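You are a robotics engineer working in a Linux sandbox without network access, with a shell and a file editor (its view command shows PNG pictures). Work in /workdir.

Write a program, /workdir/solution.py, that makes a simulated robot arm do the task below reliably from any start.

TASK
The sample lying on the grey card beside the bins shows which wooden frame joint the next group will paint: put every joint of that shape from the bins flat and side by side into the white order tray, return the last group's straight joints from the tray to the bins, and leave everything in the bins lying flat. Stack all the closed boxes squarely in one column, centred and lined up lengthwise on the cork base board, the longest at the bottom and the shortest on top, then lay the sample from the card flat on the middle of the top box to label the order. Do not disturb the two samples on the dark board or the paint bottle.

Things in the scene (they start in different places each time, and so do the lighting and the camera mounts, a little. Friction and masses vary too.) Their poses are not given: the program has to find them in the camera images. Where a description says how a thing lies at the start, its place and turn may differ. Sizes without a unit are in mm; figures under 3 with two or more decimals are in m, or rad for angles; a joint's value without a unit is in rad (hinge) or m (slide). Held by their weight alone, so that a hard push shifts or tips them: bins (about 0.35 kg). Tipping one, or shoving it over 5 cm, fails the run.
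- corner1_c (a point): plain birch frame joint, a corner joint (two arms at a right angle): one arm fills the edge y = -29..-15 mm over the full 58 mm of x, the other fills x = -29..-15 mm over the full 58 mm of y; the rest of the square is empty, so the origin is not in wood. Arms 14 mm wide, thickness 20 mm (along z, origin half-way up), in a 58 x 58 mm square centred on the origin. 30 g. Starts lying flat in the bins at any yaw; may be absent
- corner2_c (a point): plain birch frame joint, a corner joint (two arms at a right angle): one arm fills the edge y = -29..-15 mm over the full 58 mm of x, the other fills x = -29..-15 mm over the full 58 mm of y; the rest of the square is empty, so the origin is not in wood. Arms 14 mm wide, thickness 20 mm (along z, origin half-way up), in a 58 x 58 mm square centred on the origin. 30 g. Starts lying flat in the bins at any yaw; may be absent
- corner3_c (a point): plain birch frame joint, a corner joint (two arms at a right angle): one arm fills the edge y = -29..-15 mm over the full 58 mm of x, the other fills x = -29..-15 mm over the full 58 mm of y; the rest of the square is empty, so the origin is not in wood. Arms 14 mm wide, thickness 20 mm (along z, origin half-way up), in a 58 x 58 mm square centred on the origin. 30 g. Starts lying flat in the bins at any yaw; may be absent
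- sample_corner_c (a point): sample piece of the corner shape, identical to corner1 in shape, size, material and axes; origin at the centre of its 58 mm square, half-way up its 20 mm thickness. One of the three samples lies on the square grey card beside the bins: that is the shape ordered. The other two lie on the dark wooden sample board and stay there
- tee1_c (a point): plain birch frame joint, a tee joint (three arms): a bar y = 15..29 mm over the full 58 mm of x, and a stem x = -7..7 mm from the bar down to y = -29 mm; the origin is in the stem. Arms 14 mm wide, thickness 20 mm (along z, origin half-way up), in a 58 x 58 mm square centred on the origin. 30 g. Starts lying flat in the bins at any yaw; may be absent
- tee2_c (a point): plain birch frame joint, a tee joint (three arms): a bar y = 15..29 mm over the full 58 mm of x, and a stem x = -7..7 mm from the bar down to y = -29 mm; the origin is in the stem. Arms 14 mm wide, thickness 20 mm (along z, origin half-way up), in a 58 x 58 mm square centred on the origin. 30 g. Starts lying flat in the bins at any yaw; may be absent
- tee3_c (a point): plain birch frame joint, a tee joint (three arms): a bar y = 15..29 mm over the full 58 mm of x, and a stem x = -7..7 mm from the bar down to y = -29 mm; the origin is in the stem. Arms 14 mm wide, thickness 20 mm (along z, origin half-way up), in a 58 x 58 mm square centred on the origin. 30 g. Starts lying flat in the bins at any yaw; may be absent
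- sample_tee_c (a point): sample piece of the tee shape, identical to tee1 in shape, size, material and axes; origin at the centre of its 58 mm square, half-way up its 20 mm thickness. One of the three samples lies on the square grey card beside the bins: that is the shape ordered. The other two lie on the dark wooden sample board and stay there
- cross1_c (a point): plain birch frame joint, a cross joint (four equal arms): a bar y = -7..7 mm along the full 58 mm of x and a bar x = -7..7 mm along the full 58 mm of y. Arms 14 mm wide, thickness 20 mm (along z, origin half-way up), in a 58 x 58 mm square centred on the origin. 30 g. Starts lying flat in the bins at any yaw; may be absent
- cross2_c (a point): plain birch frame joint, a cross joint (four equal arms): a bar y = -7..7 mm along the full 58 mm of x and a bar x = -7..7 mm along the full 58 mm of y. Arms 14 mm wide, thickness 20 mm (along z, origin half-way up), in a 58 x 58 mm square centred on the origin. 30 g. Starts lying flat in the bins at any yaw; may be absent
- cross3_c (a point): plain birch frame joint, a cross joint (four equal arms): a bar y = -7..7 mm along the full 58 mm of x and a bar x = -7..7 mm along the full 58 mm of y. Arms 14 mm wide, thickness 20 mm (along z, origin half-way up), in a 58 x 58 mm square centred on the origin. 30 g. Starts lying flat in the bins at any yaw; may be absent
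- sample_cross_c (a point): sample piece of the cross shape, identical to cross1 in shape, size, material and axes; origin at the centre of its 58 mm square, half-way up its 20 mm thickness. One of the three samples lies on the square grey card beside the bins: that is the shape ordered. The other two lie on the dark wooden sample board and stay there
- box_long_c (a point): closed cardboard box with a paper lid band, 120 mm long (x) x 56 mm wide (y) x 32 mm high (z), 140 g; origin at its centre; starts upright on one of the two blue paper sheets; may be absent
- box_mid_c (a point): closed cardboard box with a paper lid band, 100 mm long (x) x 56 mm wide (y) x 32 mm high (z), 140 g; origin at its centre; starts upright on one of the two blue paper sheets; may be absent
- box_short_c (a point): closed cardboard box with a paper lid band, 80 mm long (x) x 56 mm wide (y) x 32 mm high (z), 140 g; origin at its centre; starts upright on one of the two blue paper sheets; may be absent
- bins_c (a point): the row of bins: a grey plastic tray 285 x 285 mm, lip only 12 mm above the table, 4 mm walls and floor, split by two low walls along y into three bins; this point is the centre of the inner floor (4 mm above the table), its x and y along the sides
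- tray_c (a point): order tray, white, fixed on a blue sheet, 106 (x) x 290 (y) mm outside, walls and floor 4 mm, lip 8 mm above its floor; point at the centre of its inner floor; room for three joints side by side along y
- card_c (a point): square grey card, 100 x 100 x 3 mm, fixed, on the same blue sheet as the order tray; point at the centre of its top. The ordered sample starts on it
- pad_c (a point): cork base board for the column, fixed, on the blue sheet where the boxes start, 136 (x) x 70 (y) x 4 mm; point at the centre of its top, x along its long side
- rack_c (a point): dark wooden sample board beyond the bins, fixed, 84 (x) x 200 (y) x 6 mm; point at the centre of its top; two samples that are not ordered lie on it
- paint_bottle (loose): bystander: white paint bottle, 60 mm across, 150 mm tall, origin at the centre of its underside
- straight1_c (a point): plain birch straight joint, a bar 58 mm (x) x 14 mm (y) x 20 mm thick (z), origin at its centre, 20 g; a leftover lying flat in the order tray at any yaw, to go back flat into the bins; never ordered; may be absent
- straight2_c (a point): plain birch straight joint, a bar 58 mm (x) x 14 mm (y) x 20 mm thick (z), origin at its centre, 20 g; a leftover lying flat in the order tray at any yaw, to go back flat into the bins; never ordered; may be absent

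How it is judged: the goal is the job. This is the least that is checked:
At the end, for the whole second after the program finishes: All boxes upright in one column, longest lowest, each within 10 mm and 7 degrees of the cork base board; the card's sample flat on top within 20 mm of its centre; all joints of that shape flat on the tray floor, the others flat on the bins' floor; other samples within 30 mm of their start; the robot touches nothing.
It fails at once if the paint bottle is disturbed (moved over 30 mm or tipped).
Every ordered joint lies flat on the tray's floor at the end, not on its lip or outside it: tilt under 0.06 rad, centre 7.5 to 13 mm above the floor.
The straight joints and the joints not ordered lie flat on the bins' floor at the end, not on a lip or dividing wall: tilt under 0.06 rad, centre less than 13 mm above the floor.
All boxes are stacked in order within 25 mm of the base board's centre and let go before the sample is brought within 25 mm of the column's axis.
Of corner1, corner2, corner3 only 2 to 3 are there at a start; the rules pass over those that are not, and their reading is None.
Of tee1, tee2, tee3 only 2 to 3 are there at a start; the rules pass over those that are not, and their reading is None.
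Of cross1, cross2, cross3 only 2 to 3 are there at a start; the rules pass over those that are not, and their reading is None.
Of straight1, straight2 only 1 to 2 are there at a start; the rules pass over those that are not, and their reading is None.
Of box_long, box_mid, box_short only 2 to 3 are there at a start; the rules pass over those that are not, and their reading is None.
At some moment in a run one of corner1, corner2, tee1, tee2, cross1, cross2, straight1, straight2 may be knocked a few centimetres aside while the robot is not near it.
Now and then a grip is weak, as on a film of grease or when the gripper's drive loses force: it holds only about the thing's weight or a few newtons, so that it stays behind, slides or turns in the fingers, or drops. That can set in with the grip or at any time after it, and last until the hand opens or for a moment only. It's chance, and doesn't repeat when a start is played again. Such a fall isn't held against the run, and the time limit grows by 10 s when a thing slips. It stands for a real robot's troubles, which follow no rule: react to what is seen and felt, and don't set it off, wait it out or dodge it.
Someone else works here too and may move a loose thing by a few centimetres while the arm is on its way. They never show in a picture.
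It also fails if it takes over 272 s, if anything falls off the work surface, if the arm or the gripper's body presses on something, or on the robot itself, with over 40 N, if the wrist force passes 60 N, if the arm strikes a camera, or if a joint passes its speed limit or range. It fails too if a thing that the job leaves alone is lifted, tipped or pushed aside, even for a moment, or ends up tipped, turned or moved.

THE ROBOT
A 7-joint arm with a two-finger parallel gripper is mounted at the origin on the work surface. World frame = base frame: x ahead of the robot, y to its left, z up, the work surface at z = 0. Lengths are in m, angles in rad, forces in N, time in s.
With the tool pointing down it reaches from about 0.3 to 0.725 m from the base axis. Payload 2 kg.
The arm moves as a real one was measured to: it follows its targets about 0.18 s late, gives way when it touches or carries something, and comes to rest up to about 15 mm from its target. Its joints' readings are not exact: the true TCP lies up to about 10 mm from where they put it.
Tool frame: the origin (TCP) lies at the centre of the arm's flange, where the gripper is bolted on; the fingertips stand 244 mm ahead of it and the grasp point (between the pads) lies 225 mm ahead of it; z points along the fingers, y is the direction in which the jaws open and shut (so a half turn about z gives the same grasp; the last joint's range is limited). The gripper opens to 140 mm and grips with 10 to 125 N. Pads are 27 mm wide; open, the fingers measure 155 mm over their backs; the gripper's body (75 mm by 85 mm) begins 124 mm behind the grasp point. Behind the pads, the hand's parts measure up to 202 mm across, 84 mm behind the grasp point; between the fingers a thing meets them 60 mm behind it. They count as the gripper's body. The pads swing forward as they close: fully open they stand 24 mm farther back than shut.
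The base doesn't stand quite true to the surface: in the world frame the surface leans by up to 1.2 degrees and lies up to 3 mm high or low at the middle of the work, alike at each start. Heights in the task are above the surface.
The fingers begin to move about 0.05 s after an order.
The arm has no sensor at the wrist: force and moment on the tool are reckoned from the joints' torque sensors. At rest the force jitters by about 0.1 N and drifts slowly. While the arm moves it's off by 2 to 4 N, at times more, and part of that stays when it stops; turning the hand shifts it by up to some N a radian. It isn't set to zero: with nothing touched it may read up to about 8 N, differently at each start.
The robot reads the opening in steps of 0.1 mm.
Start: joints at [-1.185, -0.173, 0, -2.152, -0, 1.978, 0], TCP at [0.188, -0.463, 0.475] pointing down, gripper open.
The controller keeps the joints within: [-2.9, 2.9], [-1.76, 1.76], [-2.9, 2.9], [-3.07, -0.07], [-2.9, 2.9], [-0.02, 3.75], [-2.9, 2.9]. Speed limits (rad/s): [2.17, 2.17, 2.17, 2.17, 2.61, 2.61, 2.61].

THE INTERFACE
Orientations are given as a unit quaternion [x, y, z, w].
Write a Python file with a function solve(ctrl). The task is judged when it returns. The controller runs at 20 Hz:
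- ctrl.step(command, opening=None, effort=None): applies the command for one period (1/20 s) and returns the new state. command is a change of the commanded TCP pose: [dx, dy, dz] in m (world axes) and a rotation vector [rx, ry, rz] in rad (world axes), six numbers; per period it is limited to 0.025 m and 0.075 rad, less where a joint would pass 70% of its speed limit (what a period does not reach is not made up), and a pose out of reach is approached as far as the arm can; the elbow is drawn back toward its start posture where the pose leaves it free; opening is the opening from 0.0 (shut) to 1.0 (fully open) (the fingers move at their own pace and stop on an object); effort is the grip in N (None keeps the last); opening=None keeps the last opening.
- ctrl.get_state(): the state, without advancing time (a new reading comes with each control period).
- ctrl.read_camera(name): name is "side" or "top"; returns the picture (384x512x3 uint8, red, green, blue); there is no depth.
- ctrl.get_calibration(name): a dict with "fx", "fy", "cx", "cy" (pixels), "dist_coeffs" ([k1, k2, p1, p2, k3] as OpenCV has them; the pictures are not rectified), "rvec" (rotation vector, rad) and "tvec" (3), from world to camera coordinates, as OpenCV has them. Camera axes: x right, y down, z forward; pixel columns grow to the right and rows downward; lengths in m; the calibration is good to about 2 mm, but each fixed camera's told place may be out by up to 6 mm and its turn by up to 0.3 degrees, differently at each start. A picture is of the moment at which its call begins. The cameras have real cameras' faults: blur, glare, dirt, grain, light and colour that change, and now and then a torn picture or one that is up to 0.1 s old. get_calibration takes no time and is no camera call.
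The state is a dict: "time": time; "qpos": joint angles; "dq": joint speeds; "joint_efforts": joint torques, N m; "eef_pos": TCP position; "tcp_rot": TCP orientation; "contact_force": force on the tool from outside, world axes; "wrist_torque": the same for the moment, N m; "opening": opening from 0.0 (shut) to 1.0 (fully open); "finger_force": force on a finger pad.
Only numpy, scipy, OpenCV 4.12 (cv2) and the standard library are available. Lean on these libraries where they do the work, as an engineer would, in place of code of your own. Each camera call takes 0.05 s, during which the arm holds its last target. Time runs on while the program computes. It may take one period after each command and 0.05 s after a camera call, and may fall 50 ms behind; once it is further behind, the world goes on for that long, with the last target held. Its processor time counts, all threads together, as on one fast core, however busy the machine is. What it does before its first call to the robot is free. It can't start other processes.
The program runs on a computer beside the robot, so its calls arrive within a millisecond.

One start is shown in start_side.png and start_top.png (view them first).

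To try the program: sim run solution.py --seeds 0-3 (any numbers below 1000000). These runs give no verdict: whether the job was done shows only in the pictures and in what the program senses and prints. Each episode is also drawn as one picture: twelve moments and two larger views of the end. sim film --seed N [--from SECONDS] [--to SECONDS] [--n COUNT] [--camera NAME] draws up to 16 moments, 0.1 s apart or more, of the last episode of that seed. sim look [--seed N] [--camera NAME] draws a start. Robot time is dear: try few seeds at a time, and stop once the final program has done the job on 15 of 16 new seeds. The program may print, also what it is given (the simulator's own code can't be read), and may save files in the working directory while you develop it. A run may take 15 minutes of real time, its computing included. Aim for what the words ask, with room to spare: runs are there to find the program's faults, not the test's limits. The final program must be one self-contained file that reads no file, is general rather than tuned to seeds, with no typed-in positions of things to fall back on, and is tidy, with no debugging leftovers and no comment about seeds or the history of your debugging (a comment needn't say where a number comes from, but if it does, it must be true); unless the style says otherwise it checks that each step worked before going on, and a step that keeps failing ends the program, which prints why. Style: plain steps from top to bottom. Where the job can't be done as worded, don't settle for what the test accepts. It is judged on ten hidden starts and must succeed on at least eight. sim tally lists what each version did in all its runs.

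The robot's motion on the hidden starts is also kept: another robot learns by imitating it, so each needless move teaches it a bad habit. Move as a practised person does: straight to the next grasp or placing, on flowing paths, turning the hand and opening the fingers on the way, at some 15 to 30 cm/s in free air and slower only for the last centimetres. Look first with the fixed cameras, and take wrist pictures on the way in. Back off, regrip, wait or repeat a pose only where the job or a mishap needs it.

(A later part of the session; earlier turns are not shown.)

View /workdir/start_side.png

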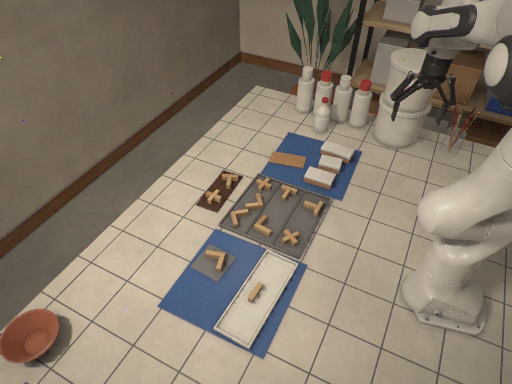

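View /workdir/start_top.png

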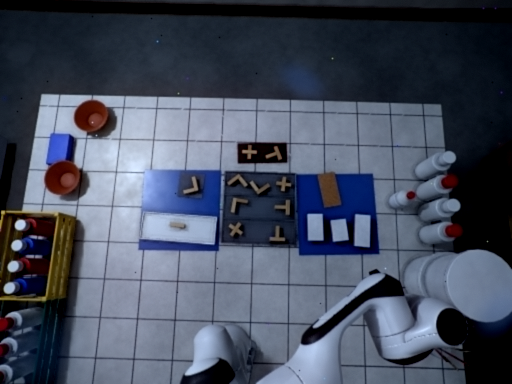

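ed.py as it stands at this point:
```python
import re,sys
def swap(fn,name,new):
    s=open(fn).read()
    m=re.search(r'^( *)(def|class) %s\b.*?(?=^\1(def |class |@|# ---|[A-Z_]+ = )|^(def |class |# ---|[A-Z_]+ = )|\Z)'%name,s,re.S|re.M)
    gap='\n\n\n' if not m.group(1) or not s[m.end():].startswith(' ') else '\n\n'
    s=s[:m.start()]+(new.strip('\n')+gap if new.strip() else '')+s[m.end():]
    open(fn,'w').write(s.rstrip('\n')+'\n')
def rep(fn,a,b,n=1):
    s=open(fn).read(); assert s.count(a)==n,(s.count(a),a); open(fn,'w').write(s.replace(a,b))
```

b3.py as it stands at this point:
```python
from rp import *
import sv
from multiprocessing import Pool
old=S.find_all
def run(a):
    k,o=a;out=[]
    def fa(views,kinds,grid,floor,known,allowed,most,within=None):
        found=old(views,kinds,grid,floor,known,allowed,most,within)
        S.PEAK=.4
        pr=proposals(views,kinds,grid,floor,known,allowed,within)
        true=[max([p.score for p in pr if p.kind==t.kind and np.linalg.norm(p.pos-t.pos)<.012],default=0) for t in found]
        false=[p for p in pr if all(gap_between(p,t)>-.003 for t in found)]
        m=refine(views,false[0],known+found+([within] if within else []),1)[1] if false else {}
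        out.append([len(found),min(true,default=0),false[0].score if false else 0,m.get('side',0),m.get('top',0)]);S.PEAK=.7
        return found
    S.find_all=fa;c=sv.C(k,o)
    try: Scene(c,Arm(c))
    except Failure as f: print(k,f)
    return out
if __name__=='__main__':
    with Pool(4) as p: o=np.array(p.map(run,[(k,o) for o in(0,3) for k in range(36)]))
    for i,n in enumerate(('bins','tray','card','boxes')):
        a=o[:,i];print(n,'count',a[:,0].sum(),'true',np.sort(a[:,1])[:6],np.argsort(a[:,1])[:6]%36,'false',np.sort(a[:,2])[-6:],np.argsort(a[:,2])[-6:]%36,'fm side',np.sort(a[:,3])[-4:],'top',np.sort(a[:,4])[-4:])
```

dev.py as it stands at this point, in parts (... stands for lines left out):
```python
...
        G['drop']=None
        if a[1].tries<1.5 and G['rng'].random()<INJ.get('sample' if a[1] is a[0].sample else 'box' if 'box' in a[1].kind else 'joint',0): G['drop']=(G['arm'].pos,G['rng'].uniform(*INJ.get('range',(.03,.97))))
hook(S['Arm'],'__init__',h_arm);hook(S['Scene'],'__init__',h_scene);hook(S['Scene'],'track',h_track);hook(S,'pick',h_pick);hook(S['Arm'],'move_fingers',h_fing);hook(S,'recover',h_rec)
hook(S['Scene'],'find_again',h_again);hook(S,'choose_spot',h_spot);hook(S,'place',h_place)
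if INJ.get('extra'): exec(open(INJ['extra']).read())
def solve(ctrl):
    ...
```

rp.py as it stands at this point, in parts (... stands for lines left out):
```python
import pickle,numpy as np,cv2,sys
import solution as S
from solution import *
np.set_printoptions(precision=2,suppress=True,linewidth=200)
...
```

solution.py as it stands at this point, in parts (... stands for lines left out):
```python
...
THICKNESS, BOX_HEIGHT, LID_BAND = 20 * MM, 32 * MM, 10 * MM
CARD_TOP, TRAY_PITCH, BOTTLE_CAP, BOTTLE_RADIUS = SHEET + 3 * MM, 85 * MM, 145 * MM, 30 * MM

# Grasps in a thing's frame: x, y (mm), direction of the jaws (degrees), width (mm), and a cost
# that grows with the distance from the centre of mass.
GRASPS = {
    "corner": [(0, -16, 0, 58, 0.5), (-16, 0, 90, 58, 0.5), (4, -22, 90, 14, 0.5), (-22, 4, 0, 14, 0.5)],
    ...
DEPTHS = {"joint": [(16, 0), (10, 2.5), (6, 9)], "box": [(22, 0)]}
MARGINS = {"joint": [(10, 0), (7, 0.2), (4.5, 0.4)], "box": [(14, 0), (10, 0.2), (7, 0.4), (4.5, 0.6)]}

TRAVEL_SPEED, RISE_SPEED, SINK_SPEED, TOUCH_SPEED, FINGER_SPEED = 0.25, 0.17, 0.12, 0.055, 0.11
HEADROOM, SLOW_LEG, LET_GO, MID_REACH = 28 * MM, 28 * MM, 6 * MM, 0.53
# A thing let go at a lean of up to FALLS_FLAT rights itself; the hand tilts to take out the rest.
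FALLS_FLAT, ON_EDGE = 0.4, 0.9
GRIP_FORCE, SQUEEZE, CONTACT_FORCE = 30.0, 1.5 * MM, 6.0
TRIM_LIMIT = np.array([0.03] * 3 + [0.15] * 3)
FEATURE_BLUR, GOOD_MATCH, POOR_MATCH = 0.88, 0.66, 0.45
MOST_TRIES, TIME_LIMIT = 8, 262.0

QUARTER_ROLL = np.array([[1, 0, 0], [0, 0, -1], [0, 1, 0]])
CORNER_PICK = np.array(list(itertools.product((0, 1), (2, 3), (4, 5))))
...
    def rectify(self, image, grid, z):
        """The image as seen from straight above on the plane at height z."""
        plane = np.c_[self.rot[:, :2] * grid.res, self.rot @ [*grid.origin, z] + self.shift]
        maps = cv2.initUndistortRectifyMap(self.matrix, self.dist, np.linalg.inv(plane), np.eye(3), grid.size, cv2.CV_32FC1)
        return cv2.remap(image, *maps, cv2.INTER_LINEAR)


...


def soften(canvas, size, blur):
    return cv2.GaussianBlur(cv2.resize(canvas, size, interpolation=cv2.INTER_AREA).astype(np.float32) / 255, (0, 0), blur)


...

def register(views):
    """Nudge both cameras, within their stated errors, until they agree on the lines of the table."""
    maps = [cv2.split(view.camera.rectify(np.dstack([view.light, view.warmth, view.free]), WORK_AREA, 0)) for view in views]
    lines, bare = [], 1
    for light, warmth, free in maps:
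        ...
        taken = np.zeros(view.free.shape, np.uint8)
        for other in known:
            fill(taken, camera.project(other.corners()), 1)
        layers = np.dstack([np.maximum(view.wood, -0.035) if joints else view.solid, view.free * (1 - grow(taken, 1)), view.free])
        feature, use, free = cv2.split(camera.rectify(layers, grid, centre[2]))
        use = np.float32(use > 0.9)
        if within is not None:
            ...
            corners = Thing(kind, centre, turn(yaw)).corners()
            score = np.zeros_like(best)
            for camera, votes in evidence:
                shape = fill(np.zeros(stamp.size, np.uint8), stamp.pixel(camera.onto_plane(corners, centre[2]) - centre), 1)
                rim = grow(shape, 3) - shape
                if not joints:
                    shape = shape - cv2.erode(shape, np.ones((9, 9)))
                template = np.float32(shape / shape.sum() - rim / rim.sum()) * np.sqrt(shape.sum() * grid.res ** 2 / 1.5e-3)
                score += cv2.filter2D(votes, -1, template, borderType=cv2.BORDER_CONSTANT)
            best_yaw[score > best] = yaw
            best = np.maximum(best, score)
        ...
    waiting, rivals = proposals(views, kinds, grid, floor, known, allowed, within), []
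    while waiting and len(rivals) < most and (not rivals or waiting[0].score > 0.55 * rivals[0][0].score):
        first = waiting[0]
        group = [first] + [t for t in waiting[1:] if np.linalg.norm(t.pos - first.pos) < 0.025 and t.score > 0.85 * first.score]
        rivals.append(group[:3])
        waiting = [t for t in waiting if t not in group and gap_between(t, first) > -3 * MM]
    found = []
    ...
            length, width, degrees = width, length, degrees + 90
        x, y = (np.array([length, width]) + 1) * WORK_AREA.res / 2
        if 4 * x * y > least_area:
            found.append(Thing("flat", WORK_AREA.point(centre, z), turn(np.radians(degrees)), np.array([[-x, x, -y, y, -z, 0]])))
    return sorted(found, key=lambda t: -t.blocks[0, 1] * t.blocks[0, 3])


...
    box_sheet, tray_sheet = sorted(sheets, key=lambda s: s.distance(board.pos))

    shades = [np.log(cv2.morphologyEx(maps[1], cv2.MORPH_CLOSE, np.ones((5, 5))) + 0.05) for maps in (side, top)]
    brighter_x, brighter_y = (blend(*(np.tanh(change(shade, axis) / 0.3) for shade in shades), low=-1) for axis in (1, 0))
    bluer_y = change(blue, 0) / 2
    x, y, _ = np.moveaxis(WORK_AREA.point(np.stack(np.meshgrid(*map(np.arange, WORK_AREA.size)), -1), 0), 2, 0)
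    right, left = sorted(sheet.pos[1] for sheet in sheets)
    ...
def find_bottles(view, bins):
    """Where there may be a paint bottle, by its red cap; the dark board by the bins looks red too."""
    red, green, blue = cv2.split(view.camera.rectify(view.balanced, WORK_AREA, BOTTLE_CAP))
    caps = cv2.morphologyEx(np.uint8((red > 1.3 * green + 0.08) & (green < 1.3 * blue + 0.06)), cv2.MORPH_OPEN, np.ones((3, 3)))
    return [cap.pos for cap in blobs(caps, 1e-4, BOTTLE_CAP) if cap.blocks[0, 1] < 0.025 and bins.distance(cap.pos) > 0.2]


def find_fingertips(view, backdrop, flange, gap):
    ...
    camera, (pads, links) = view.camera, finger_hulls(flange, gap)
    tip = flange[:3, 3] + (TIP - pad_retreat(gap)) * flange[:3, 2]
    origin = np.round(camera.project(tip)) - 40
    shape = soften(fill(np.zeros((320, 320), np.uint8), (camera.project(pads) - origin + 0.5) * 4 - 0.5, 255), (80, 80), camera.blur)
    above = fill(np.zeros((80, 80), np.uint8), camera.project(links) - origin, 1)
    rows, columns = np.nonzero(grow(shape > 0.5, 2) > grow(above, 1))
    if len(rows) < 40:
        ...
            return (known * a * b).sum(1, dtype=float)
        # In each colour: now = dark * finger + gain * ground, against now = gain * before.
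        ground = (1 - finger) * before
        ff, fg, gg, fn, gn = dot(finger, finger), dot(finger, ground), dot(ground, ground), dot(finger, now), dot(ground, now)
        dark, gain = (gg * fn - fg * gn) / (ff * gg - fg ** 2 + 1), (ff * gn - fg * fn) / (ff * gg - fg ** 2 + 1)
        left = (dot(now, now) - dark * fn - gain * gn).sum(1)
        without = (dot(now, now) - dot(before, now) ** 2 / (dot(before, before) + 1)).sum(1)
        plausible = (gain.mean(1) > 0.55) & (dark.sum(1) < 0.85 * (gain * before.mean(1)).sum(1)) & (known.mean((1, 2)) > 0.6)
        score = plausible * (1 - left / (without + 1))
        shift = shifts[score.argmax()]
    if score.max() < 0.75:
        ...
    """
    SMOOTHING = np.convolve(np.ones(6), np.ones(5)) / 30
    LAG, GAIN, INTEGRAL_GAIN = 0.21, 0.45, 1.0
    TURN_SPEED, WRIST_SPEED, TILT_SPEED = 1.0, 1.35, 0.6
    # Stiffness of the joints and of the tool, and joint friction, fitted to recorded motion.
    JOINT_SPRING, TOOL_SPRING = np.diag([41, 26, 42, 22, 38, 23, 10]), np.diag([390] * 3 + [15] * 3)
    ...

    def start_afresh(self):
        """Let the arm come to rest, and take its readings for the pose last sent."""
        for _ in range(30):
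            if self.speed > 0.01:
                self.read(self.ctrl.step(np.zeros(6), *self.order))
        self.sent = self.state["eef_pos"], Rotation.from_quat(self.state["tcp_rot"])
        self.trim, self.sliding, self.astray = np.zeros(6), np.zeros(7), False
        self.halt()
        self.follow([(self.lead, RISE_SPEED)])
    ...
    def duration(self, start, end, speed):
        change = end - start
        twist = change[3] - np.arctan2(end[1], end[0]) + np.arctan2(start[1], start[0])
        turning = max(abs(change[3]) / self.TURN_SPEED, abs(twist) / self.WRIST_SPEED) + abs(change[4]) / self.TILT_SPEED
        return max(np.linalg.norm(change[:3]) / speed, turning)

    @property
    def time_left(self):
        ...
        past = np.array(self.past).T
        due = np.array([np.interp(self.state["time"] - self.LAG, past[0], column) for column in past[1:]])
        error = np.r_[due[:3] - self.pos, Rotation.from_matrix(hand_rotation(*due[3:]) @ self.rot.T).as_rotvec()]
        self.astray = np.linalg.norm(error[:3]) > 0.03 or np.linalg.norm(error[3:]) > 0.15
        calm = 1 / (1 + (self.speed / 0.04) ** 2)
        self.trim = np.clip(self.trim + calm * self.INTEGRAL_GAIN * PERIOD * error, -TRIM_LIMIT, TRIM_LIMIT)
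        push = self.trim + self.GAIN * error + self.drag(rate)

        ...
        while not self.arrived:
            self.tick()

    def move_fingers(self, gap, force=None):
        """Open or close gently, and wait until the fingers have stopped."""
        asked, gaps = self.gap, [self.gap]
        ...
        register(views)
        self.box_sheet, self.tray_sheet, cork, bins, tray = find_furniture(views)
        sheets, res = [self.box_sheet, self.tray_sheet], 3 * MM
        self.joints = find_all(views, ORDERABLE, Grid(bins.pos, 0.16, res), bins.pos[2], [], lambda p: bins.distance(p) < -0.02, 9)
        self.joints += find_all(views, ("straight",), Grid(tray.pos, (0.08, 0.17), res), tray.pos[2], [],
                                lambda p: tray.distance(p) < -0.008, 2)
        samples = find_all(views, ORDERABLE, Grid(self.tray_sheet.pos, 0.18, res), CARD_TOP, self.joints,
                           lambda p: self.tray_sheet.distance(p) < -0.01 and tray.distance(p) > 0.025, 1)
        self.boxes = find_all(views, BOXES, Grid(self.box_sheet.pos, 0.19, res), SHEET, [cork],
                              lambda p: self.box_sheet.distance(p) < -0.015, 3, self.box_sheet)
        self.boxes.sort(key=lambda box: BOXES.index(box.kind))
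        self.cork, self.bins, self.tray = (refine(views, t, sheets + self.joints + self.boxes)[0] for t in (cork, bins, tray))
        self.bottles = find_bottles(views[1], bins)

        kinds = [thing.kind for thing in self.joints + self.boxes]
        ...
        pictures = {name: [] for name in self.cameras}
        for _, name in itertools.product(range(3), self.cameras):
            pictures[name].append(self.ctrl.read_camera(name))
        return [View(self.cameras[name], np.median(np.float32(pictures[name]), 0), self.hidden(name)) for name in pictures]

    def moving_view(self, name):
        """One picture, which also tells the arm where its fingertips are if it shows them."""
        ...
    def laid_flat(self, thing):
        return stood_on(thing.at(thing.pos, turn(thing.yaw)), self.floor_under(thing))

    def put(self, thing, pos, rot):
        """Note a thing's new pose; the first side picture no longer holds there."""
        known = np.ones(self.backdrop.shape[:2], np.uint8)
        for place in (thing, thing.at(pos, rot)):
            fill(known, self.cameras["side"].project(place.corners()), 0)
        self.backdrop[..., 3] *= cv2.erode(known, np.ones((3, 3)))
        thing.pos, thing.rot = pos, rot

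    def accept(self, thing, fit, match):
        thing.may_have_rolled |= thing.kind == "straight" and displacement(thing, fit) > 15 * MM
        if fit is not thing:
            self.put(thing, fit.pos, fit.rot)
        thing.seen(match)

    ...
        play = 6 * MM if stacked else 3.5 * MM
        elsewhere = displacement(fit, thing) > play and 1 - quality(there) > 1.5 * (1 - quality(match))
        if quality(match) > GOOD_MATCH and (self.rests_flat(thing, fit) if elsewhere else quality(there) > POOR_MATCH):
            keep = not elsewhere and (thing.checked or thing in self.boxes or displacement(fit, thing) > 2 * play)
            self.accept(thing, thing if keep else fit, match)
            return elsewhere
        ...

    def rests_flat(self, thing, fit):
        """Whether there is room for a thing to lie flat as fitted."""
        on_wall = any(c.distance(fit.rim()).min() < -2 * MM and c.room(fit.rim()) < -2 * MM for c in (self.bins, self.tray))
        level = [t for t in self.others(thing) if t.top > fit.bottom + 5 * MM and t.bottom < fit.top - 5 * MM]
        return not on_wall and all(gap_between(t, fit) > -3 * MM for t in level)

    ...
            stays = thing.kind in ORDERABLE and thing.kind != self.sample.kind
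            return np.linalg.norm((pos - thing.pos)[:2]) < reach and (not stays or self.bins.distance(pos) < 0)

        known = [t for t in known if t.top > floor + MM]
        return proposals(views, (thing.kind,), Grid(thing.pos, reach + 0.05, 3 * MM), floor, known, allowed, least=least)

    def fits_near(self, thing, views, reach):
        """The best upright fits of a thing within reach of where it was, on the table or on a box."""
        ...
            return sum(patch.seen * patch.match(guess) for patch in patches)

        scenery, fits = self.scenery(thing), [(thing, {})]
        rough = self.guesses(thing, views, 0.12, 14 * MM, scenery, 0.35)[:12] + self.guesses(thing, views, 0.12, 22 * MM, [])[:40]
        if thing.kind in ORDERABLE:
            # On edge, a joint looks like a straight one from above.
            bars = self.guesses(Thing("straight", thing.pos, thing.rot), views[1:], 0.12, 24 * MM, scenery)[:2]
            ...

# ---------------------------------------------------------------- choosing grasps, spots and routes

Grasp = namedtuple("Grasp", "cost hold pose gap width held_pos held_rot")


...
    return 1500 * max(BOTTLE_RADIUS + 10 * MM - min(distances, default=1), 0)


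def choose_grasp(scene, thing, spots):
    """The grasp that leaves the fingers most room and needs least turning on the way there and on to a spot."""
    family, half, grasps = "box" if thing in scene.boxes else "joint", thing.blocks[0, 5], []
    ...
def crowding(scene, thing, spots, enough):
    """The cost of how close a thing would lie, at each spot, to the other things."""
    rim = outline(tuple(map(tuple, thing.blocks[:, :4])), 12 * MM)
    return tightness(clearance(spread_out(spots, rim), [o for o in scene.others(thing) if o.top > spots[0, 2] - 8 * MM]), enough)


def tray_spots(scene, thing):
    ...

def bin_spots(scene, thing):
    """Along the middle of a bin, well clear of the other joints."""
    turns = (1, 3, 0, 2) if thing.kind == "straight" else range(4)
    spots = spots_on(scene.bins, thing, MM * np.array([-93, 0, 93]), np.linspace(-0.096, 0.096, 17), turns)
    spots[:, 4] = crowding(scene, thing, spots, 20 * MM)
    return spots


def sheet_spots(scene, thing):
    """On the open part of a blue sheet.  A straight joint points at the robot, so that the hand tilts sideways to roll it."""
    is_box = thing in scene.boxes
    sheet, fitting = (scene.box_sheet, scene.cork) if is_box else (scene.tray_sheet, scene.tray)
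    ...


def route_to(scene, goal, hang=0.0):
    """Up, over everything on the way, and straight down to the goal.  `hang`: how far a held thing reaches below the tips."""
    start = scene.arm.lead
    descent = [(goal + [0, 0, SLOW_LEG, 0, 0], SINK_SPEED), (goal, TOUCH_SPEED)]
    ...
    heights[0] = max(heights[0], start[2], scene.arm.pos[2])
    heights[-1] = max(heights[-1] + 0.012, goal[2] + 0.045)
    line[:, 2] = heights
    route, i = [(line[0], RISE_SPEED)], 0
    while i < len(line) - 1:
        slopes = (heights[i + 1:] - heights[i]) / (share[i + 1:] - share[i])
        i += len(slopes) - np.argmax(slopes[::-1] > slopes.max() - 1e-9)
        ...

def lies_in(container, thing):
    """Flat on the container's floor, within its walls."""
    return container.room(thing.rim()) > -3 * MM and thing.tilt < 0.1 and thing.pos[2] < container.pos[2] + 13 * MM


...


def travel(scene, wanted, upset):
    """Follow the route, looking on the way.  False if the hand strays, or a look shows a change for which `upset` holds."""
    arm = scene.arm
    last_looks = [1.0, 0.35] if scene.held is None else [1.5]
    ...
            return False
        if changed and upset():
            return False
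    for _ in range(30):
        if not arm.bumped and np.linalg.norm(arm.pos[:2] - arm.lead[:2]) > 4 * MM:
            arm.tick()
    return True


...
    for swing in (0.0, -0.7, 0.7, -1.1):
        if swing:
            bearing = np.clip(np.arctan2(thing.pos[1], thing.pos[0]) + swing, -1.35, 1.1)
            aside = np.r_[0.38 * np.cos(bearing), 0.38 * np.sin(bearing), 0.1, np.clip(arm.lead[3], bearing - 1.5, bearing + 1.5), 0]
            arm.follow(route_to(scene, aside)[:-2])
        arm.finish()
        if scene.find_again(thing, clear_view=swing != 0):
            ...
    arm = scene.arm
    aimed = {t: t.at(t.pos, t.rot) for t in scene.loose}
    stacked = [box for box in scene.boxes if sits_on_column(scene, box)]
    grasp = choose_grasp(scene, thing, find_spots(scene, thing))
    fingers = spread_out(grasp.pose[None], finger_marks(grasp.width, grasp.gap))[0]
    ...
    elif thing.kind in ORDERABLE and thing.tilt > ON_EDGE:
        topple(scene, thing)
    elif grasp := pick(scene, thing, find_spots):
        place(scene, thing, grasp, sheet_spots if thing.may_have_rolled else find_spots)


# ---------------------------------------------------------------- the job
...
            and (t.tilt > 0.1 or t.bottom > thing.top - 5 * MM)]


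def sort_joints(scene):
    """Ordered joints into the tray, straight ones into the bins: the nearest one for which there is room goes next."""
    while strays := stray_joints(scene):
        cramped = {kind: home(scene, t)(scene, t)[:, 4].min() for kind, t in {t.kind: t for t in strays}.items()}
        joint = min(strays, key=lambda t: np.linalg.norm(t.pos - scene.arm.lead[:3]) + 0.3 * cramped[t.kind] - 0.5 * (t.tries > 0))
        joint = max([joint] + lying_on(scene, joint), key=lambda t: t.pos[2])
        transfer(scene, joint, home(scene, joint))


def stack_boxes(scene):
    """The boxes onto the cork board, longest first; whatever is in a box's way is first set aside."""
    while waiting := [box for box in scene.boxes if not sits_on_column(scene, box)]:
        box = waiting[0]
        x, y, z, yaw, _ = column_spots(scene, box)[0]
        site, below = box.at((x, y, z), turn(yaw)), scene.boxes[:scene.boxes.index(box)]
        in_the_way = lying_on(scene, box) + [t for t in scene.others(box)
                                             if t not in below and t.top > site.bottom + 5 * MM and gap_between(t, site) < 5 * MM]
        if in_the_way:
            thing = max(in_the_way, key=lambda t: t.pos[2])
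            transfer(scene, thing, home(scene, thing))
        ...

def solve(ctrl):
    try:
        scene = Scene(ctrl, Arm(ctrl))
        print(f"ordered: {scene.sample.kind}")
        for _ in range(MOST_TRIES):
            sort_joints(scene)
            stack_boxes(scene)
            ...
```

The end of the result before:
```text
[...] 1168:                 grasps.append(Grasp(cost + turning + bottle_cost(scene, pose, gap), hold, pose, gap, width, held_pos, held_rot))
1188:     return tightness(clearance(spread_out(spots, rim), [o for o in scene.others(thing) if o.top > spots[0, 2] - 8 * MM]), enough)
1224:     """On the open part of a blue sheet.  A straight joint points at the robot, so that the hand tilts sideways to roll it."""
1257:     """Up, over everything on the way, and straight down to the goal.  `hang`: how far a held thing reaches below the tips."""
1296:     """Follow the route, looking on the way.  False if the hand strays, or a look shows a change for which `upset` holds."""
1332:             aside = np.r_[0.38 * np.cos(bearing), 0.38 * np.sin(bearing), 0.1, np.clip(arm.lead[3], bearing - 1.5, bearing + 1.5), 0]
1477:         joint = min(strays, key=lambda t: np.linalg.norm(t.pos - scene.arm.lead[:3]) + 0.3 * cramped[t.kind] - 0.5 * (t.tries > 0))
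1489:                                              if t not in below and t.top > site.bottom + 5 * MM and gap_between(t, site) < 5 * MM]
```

```bash
cd /workdir && export OPENBLAS_NUM_THREADS=1 && sim tally | tail -12 && cat > e16.py <<'EOF'
from ed import *
f='solution.py'
def r(a,b): rep(f,a,b)
# constants
r('''# Grasps in a thing's frame: x, y (mm), direction of the jaws (degrees), width (mm), and a cost
# that grows with the distance from the centre of mass.''','''# Grasps in a thing's frame: x, y (mm), direction of the jaws (degrees), width (mm), and a cost
# for the less secure ones.''')
r('''TRAVEL_SPEED, RISE_SPEED,''','''# Speeds in m/s; the room left over things on the way, the length of the slow last leg, and each finger's move to let go.
TRAVEL_SPEED, RISE_SPEED,''')
r("# Speeds in m/s; the room left over things on the way, the length of the slow last leg, and each finger's move to let go.\n","")
r('''HEADROOM, SLOW_LEG, LET_GO, MID_REACH = 28 * MM, 28 * MM, 6 * MM, 0.53
# A thing let go at a lean of up to FALLS_FLAT rights itself; the hand tilts to take out the rest.
FALLS_FLAT, ON_EDGE = 0.4, 0.9
GRIP_FORCE, SQUEEZE, CONTACT_FORCE = 30.0, 1.5 * MM, 6.0
TRIM_LIMIT = np.array([0.03] * 3 + [0.15] * 3)
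FEATURE_BLUR, GOOD_MATCH, POOR_MATCH = 0.88, 0.66, 0.45
MOST_TRIES, TIME_LIMIT = 8, 262.0
''','''GRIP_FORCE, CONTACT_FORCE = 30.0, 6.0
HEADROOM = 28 * MM                  # left over whatever lies on the way
SLOW_LEG = 28 * MM                  # the last part of a descent, taken at TOUCH_SPEED
LET_GO = 6 * MM                     # how far each finger opens to let go
SQUEEZE = 1.5 * MM                  # the opening reads this much less than the width gripped
MID_REACH = 0.53
FALLS_FLAT = 0.4                    # a thing let go at a lean of up to this rights itself
ON_EDGE = 0.9                       # a joint that leans more than this stands on edge
FEATURE_BLUR = 0.88                 # of the wood and carton maps, in pixels
GOOD_MATCH, POOR_MATCH = 0.66, 0.45
MOST_TRIES, TIME_LIMIT = 8, 262.0
''')
r("    TURN_SPEED, WRIST_SPEED","    MOST_ERROR = np.array([0.03] * 3 + [0.15] * 3)\n    TURN_SPEED, WRIST_SPEED")
r("        self.astray = np.linalg.norm(error[:3]) > 0.03 or np.linalg.norm(error[3:]) > 0.15\n","        self.astray = (np.abs(error) > self.MOST_ERROR).any()\n")
r("error, -TRIM_LIMIT, TRIM_LIMIT)","error, -self.MOST_ERROR, self.MOST_ERROR)")
# long lines
r("""        maps = cv2.initUndistortRectifyMap(self.matrix, self.dist, np.linalg.inv(plane), np.eye(3), grid.size, cv2.CV_32FC1)""",
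"""        maps = cv2.initUndistortRectifyMap(self.matrix, self.dist, np.linalg.inv(plane), np.eye(3),
                                           grid.size, cv2.CV_32FC1)""")
r("""    return cv2.GaussianBlur(cv2.resize(canvas, size, interpolation=cv2.INTER_AREA).astype(np.float32) / 255, (0, 0), blur)""",
"""    shares = cv2.resize(canvas, size, interpolation=cv2.INTER_AREA).astype(np.float32) / 255
    return cv2.GaussianBlur(shares, (0, 0), blur)""")
r("""[cv2.split(view.camera.rectify(np.dstack([view.light, view.warmth, view.free]), WORK_AREA, 0)) for view in views]""",
"""[cv2.split(v.camera.rectify(np.dstack([v.light, v.warmth, v.free]), WORK_AREA, 0)) for v in views]""")
r("""        layers = np.dstack([np.maximum(view.wood, -0.035) if joints else view.solid, view.free * (1 - grow(taken, 1)), view.free])
""","""        feature = np.maximum(view.wood, -0.035) if joints else view.solid
        layers = np.dstack([feature, view.free * (1 - grow(taken, 1)), view.free])
""")
r("""                shape = fill(np.zeros(stamp.size, np.uint8), stamp.pixel(camera.onto_plane(corners, centre[2]) - centre), 1)
""","""                seen = camera.onto_plane(corners, centre[2]) - centre
                shape = fill(np.zeros(stamp.size, np.uint8), stamp.pixel(seen), 1)
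""")
r("""                template = np.float32(shape / shape.sum() - rim / rim.sum()) * np.sqrt(shape.sum() * grid.res ** 2 / 1.5e-3)
""","""                size = np.sqrt(shape.sum() * grid.res ** 2 / 1.5e-3)
                template = np.float32(size * (shape / shape.sum() - rim / rim.sum()))
""")
r("""        group = [first] + [t for t in waiting[1:] if np.linalg.norm(t.pos - first.pos) < 0.025 and t.score > 0.85 * first.score]
""","""        group = [t for t in waiting if np.linalg.norm(t.pos - first.pos) < 0.025 and t.score > 0.85 * first.score]
""")
r("""            found.append(Thing("flat", WORK_AREA.point(centre, z), turn(np.radians(degrees)), np.array([[-x, x, -y, y, -z, 0]])))
""","""            block = np.array([[-x, x, -y, y, -z, 0]])
            found.append(Thing("flat", WORK_AREA.point(centre, z), turn(np.radians(degrees)), block))
""")
r("""    brighter_x, brighter_y = (blend(*(np.tanh(change(shade, axis) / 0.3) for shade in shades), low=-1) for axis in (1, 0))
""","""    brighter_x, brighter_y = (blend(*(np.tanh(change(s, axis) / 0.3) for s in shades), low=-1) for axis in (1, 0))
""")
r("""    caps = cv2.morphologyEx(np.uint8((red > 1.3 * green + 0.08) & (green < 1.3 * blue + 0.06)), cv2.MORPH_OPEN, np.ones((3, 3)))
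    return [cap.pos for cap in blobs(caps, 1e-4, BOTTLE_CAP) if cap.blocks[0, 1] < 0.025 and bins.distance(cap.pos) > 0.2]
""","""    reddish = np.uint8((red > 1.3 * green + 0.08) & (green < 1.3 * blue + 0.06))
    caps = blobs(cv2.morphologyEx(reddish, cv2.MORPH_OPEN, np.ones((3, 3))), 1e-4, BOTTLE_CAP)
    return [cap.pos for cap in caps if cap.blocks[0, 1] < 0.025 and bins.distance(cap.pos) > 0.2]
""")
r("""    shape = soften(fill(np.zeros((320, 320), np.uint8), (camera.project(pads) - origin + 0.5) * 4 - 0.5, 255), (80, 80), camera.blur)
""","""    fine = fill(np.zeros((320, 320), np.uint8), (camera.project(pads) - origin + 0.5) * 4 - 0.5, 255)
    shape = soften(fine, (80, 80), camera.blur)
""")
r("""        ff, fg, gg, fn, gn = dot(finger, finger), dot(finger, ground), dot(ground, ground), dot(finger, now), dot(ground, now)
""","""        ff, fg, gg = dot(finger, finger), dot(finger, ground), dot(ground, ground)
        fn, gn = dot(finger, now), dot(ground, now)
""")
r("""        plausible = (gain.mean(1) > 0.55) & (dark.sum(1) < 0.85 * (gain * before.mean(1)).sum(1)) & (known.mean((1, 2)) > 0.6)
""","""        darker = dark.sum(1) < 0.85 * (gain * before.mean(1)).sum(1)
        plausible = darker & (gain.mean(1) > 0.55) & (known.mean((1, 2)) > 0.6)
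""")
r("""        turning = max(abs(change[3]) / self.TURN_SPEED, abs(twist) / self.WRIST_SPEED) + abs(change[4]) / self.TILT_SPEED
        return max(np.linalg.norm(change[:3]) / speed, turning)
""","""        turning = max(abs(change[3]) / self.TURN_SPEED, abs(twist) / self.WRIST_SPEED)
        return max(np.linalg.norm(change[:3]) / speed, turning + abs(change[4]) / self.TILT_SPEED)
""")
r("""        self.joints = find_all(views, ORDERABLE, Grid(bins.pos, 0.16, res), bins.pos[2], [], lambda p: bins.distance(p) < -0.02, 9)
""","""        self.joints = find_all(views, ORDERABLE, Grid(bins.pos, 0.16, res), bins.pos[2], [],
                               lambda p: bins.distance(p) < -0.02, 9)
""")
r("""        self.cork, self.bins, self.tray = (refine(views, t, sheets + self.joints + self.boxes)[0] for t in (cork, bins, tray))
""","""        rest = sheets + self.joints + self.boxes
        self.cork, self.bins, self.tray = (refine(views, rough, rest)[0] for rough in (cork, bins, tray))
""")
r("""        return [View(self.cameras[name], np.median(np.float32(pictures[name]), 0), self.hidden(name)) for name in pictures]
""","""        return [View(camera, np.median(np.float32(pictures[name]), 0), self.hidden(name))
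                for name, camera in self.cameras.items()]
""")
r("""        on_wall = any(c.distance(fit.rim()).min() < -2 * MM and c.room(fit.rim()) < -2 * MM for c in (self.bins, self.tray))
""","""        rim = fit.rim()
        on_wall = any(max(c.distance(rim).min(), c.room(rim)) < -WALL_PLAY for c in (self.bins, self.tray))
""")
r("    return container.room(thing.rim()) > -3 * MM and thing.tilt < 0.1 and thing.pos[2] < container.pos[2] + 13 * MM",
"""    low = thing.pos[2] < container.pos[2] + 13 * MM
    return low and thing.tilt < 0.06 and container.room(thing.rim()) > -WALL_PLAY""")
r("MID_REACH = 0.53\n","WALL_PLAY = 3.5 * MM                # how far a thing that touches a wall may seem to reach into it\nMID_REACH = 0.53\n")
r("""        known = [t for t in known if t.top > floor + MM]
        return proposals(views, (thing.kind,), Grid(thing.pos, reach + 0.05, 3 * MM), floor, known, allowed, least=least)
""","""        grid, known = Grid(thing.pos, reach + 0.05, 3 * MM), [t for t in known if t.top > floor + MM]
        return proposals(views, (thing.kind,), grid, floor, known, allowed, least=least)
""")
r("""0.35)[:12] + self.guesses(thing, views, 0.12, 22 * MM, [])[:40]""","""0.35)[:12]
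        rough += self.guesses(thing, views, 0.12, 22 * MM, [])[:40]""")
r("""    return tightness(clearance(spread_out(spots, rim), [o for o in scene.others(thing) if o.top > spots[0, 2] - 8 * MM]), enough)
""","""    level = [other for other in scene.others(thing) if other.top > spots[0, 2] - 8 * MM]
    return tightness(clearance(spread_out(spots, rim), level), enough)
""")
r('''"""On the open part of a blue sheet.  A straight joint points at the robot, so that the hand tilts sideways to roll it."""''','''"""On the open part of a blue sheet; a straight joint points at the robot, to be rolled by a sideways tilt."""''')
r('''"""Up, over everything on the way, and straight down to the goal.  `hang`: how far a held thing reaches below the tips."""''','''"""Up, over everything on the way, and straight down.  `hang`: how far a held thing reaches below the tips."""''')
r('''"""Follow the route, looking on the way.  False if the hand strays, or a look shows a change for which `upset` holds."""''','''"""Follow the route, looking on the way.  False if the hand strays, or if after a change `upset` holds."""''')
r("""            aside = np.r_[0.38 * np.cos(bearing), 0.38 * np.sin(bearing), 0.1, np.clip(arm.lead[3], bearing - 1.5, bearing + 1.5), 0]
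""","""            aside = np.r_[turn(bearing) @ [0.38, 0, 0.1], np.clip(arm.lead[3], bearing - 1.5, bearing + 1.5), 0]
""")
r("    turns = (1, 3, 0, 2) if thing.kind == \"straight\" else range(4)\n","")
r("np.linspace(-0.096, 0.096, 17), turns)","np.linspace(-0.096, 0.096, 17), range(4))")
r("""    route, i = [(line[0], RISE_SPEED)], 0
""","""    # A string drawn tight over these heights.
    route, i = [(line[0], RISE_SPEED)], 0
""")
r("""    for _ in range(30):
        if not arm.bumped and np.linalg.norm(arm.pos[:2] - arm.lead[:2]) > 4 * MM:
            arm.tick()
    return True
""","""    arm.settle()
    return True
""")
r('''    def move_fingers(''','''    def settle(self):
        """If the hand has come down well beside its goal, give the feedback a moment to bring it there."""
        for _ in range(30):
            if not self.bumped and np.linalg.norm(self.pos[:2] - self.lead[:2]) > 4 * MM:
                self.tick()

    def move_fingers(''')
swap(f,'choose_grasp','''
def grasps_at(scene, thing, hold, depth):
    """The grasps of a thing at one hold and depth: for each opening, with the hand either way round."""
    x, y, degrees, width, penalty = hold
    point, width, half = MM * np.array([x, y, 0]), width * MM, thing.blocks[0, 5]
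    middle, axis = thing.pos + thing.rot @ point, thing.rot @ turn(np.radians(degrees))[:, 0]
    if abs(axis[2]) > np.sin(ON_EDGE):
        return
    heading = np.arctan2(axis[1], axis[0]) + np.pi / 2
    # The pads, closing, level the thing along the jaws' axis.  A steep lean across that axis
    # is taken out by tilting the hand, half of it here and half at the spot.
    levelled = Rotation.align_vectors(-turn(heading)[:, 1], axis)[0].as_matrix() @ thing.rot
    normal = levelled[:, 2]
    tilt = beyond(np.arctan2(-normal @ turn(heading)[:, 0], normal[2]), FALLS_FLAT) / 2
    across, _, ahead = hand_rotation(heading, tilt).T
    pad = middle + ahead * (depth - half)
    # The corners of the pads must clear the floor both here and where the thing is laid flat.
    for up, floor in ((normal, normal @ middle - half), (np.eye(3)[2], scene.floor_under(thing))):
        pad += up * max(floor + 2.5 * MM + PAD_HALF * abs(up @ across) - up @ pad, 0)
    tip, lowest = pad + ahead * pad_retreat(width), pad[2] - PAD_HALF * abs(across[2])
    obstacles = [other for other in scene.others(thing) + [scene.bins, scene.tray] if other.top > lowest - 1.5 * MM]
    # Only a grasp across a straight joint tells whether it has rolled.
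    penalty += 10 * (thing.may_have_rolled and width > THICKNESS)
    penalty += 8 * thing.failed_holds.count(hold) + 40 * axis[2] ** 2
    for margin, narrow in MARGINS["box" if thing.kind in BOXES else "joint"]:
        gap = min(width + 2 * margin * MM, STROKE)
        free = min(thing.distance(finger_marks(gap, gap) @ turn(heading).T + middle).min(),
                   clearance(finger_marks(width, gap) @ turn(heading).T + middle, obstacles))
        for flip in (0, 1):
            yaw, twist = wrist_yaws(heading + flip * np.pi, tip)
            pose = np.r_[tip, yaw, tilt * (1 - 2 * flip)]
            cost = penalty + narrow + tightness(free, 8 * MM) + twist + bottle_cost(scene, pose, gap)
            to_hand = hand_rotation(*pose[3:]).T
            yield Grasp(cost, hold, pose, gap, width, to_hand @ (middle - levelled @ point - tip), to_hand @ levelled)


def choose_grasp(scene, thing, spots):
    """The grasp that leaves the fingers most room and needs least turning on the way there and on to a spot."""
    def turning(grasp):
        ends, twist = wrist_yaws(spot_yaws + hand_angles(grasp.held_rot.T)[0], spot[:3])
        return abs(grasp.pose[3] - scene.arm.lead[3]) + (np.abs(ends - grasp.pose[3]) + twist).min()

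    spot = spots[spots[:, 4].argmin()]
    spot_yaws = np.unique(spots[spots[:, 4] < spot[4] + 0.5, 3])
    ways = itertools.product(GRASPS[thing.kind], DEPTHS["box" if thing.kind in BOXES else "joint"])
    grasps = [grasp._replace(cost=grasp.cost + shallow + turning(grasp))
              for hold, (depth, shallow) in ways for grasp in grasps_at(scene, thing, hold, depth * MM)]
    return min(grasps, key=lambda grasp: grasp.cost)
''')
r('''Grasp = namedtuple(''','''# The hand's pose and opening, and the thing's width and its pose in the hand's frame.
Grasp = namedtuple(''')
swap(f,'place','''
def carry(scene, thing, grasp, find_spots):
    """Take the gripped thing down onto a spot.  Returns the hand's goal and the thing's, or None if it slipped out."""
    def upset():
        return any(gap_between(t, goal) < 0.015 and t.top > goal.bottom + 5 * MM for t in scene.others(thing))

    arm, start = scene.arm, scene.arm.pos
    scene.held, arm.load, arrived = thing, grasp.width, False
    while arm.load and not arrived:
        count_try(thing, 0.2)
        pose, goal = choose_spot(scene, thing, grasp, find_spots(scene, thing))
        arm.follow(route_to(scene, pose, pose[2] - goal.bottom), guarded=True)
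        arrived = travel(scene, [], upset)
    for _ in range(2):
        arm.tick()
    slipped = arm.load is None
    scene.held, arm.load, thing.checked = None, None, False
    thing.usual = {name: min(value, 0.9) for name, value in thing.usual.items()}
    if not slipped:
        return pose, goal
    print(f"the {thing.kind} slipped out of the fingers")
    if np.linalg.norm((arm.lost_at - start)[:2]) > 0.01:
        in_hand = thing.at(arm.lost_at + arm.rot @ grasp.held_pos, arm.rot @ grasp.held_rot)
        scene.put(thing, scene.laid_flat(in_hand))
    thing.may_have_rolled = thing.kind == "straight"
    recover(scene, thing)
    return None


def let_go(scene, thing, grasp, pose, goal):
    """Open the fingers and start upwards.  A thing that touched down early had turned in them, and is looked for."""
    arm = scene.arm
    arm.move_fingers(grasp.width + 2 * LET_GO)
    on_its_side = grasp.width == THICKNESS
    scene.put(thing, stood_on(goal.at(goal.pos, goal.rot @ QUARTER_ROLL), goal.bottom) if on_its_side else goal)
    if arm.pos[2] - pose[2] > 12 * MM:
        print(f"the {thing.kind} touched down early")
        thing.may_have_rolled = thing.kind == "straight"
        recover(scene, thing)
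    else:
        rise(arm, goal.top + HEADROOM)
        arm.tick()
''')
r("""        place(scene, thing, grasp, sheet_spots if thing.may_have_rolled else find_spots)
""","""        # A straight joint is righted on the open sheet, and goes on only once it has been gripped lying flat.
        if arrival := carry(scene, thing, grasp, sheet_spots if thing.may_have_rolled else find_spots):
            let_go(scene, thing, grasp, *arrival)
""")
r("    def put(self, thing, pos, rot):","    def put(self, thing, new):")
r("for place in (thing, thing.at(pos, rot)):","for place in (thing, new):")
r("        thing.pos, thing.rot = pos, rot\n","        thing.pos, thing.rot = new.pos, new.rot\n")
r("self.put(thing, fit.pos, fit.rot)","self.put(thing, fit)")
r('''    def accept(self, thing, fit, match):
''','''    def accept(self, thing, fit, match):
        """Note that the pictures show a thing as fitted."""
''')
r("""            keep = not elsewhere""","""            # A small difference is taken up only for a joint seen for the first time since it was laid down.
            keep = not elsewhere""")
swap(f,'sort_joints','''
def sort_joints(scene):
    """Ordered joints into the tray, straight ones into the bins."""
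    def effort(joint):
        # The nearest one for which there is room goes next, unless one has been begun.
        return np.linalg.norm(joint.pos - scene.arm.lead[:3]) + 0.3 * cramped[joint.kind] - 0.5 * (joint.tries > 0)

    while strays := stray_joints(scene):
        cramped = {kind: home(scene, t)(scene, t)[:, 4].min() for kind, t in {t.kind: t for t in strays}.items()}
        joint = min(strays, key=effort)
        joint = max([joint] + lying_on(scene, joint), key=lambda t: t.pos[2])
        transfer(scene, joint, home(scene, joint))
''')
r("""        in_the_way = lying_on(scene, box) + [t for t in scene.others(box)
                                             if t not in below and t.top > site.bottom + 5 * MM and gap_between(t, site) < 5 * MM]
""","""        level = [t for t in scene.others(box) if t not in below and t.top > site.bottom + 5 * MM]
        in_the_way = lying_on(scene, box) + [t for t in level if gap_between(t, site) < 5 * MM]
""")
r('''def sort_joints(''','''def survey(ctrl, arm):
    """Find everything, with fresh pictures if the first ones make no sense."""
    for _ in range(MOST_TRIES - 1):
        try:
            return Scene(ctrl, arm)
        except Failure as reason:
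            print(f"looking again: {reason}")
    return Scene(ctrl, arm)


def sort_joints(''')
r("scene = Scene(ctrl, Arm(ctrl))","scene = survey(ctrl, Arm(ctrl))")
rep('dev.py',"hook(S,'place',h_place)","hook(S,'carry',h_place)")
EOF
python3 e16.py; python3 -c "import solution"; awk 'length>120{print FNR": "$0}' solution.py; python3 b3.py
```

```text
version 1, probe.py: 2 runs, on seeds 0-1; peak wrist force 0 N, highest fall 0 mm, largest shift of a thing to be left alone 0 mm
version 2, probe.py: 36 runs, on seeds 0-35; peak wrist force 0 N, highest fall 0 mm, largest shift of a thing to be left alone 0 mm
version 3, exp1.py: 2 runs, on seeds 0,2; peak wrist force 14 N, highest fall 0 mm, largest shift of a thing to be left alone 0 mm
version 4, dev.py: 1 runs, on seeds 1; peak wrist force 18 N, highest fall 0 mm, largest shift of a thing to be left alone 0 mm
version 5, dev.py: 8 runs, on seeds 2-9; peak wrist force 21 N, highest fall 0 mm, largest shift of a thing to be left alone 0 mm
version 6, exp2.py: 1 runs, on seeds 0; peak wrist force 7 N, highest fall 0 mm, largest shift of a thing to be left alone 0 mm
version 7, dev.py: 3 runs, on seeds 5,10-11; peak wrist force 17 N, highest fall 4 mm, largest shift of a thing to be left alone 0 mm
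version 8, dev.py: 4 runs, on seeds 11-14; peak wrist force 23 N, highest fall 62 mm, largest shift of a thing to be left alone 0 mm
version 9, dev.py: 8 runs, on seeds 12,15-19; peak wrist force 17 N, highest fall 63 mm, largest shift of a thing to be left alone 0 mm
version 10, dev.py: 14 runs, on seeds 5,20-27; peak wrist force 33 N, highest fall 43 mm, largest shift of a thing to be left alone 0 mm
The program as it stands hasn't run.
bins count 540.0 true [1.35 1.36 1.38 1.41 1.43 1.43] [16 16 15 15 34 34] false [0.   0.   0.   0.   0.88 0.88] [30 31 34 35  4  4] fm side [0.   0.   0.56 0.59] top [0.   0.   0.25 0.31]
tray count 102.0 true [1.12 1.13 1.25 1.26 1.28 1.28] [ 5  5 30 30 14 14] false [0. 0. 0. 0. 0. 0.] [30 31 32 33 34 35] fm side [0. 0. 0. 0.] top [0. 0. 0. 0.]
card count 72.0 true [1.37 1.37 1.66 1.66 1.7  1.7 ] [18 18 23 23  8 34] false [0. 0. 0. 0. 0. 0.] [30 31 32 33 34 35] fm side [0. 0. 0. 0.] top [0. 0. 0. 0.]
boxes count 180.0 true [1.74 1.77 1.84 1.85 1.95 1.96] [30 30 13 13 12 22] false [0.9  0.9  0.9  0.9  0.91 0.92] [22 22 12 19  5 12] fm side [0.45 0.45 0.46 0.71] top [0.4  0.42 0.44 0.53]
```

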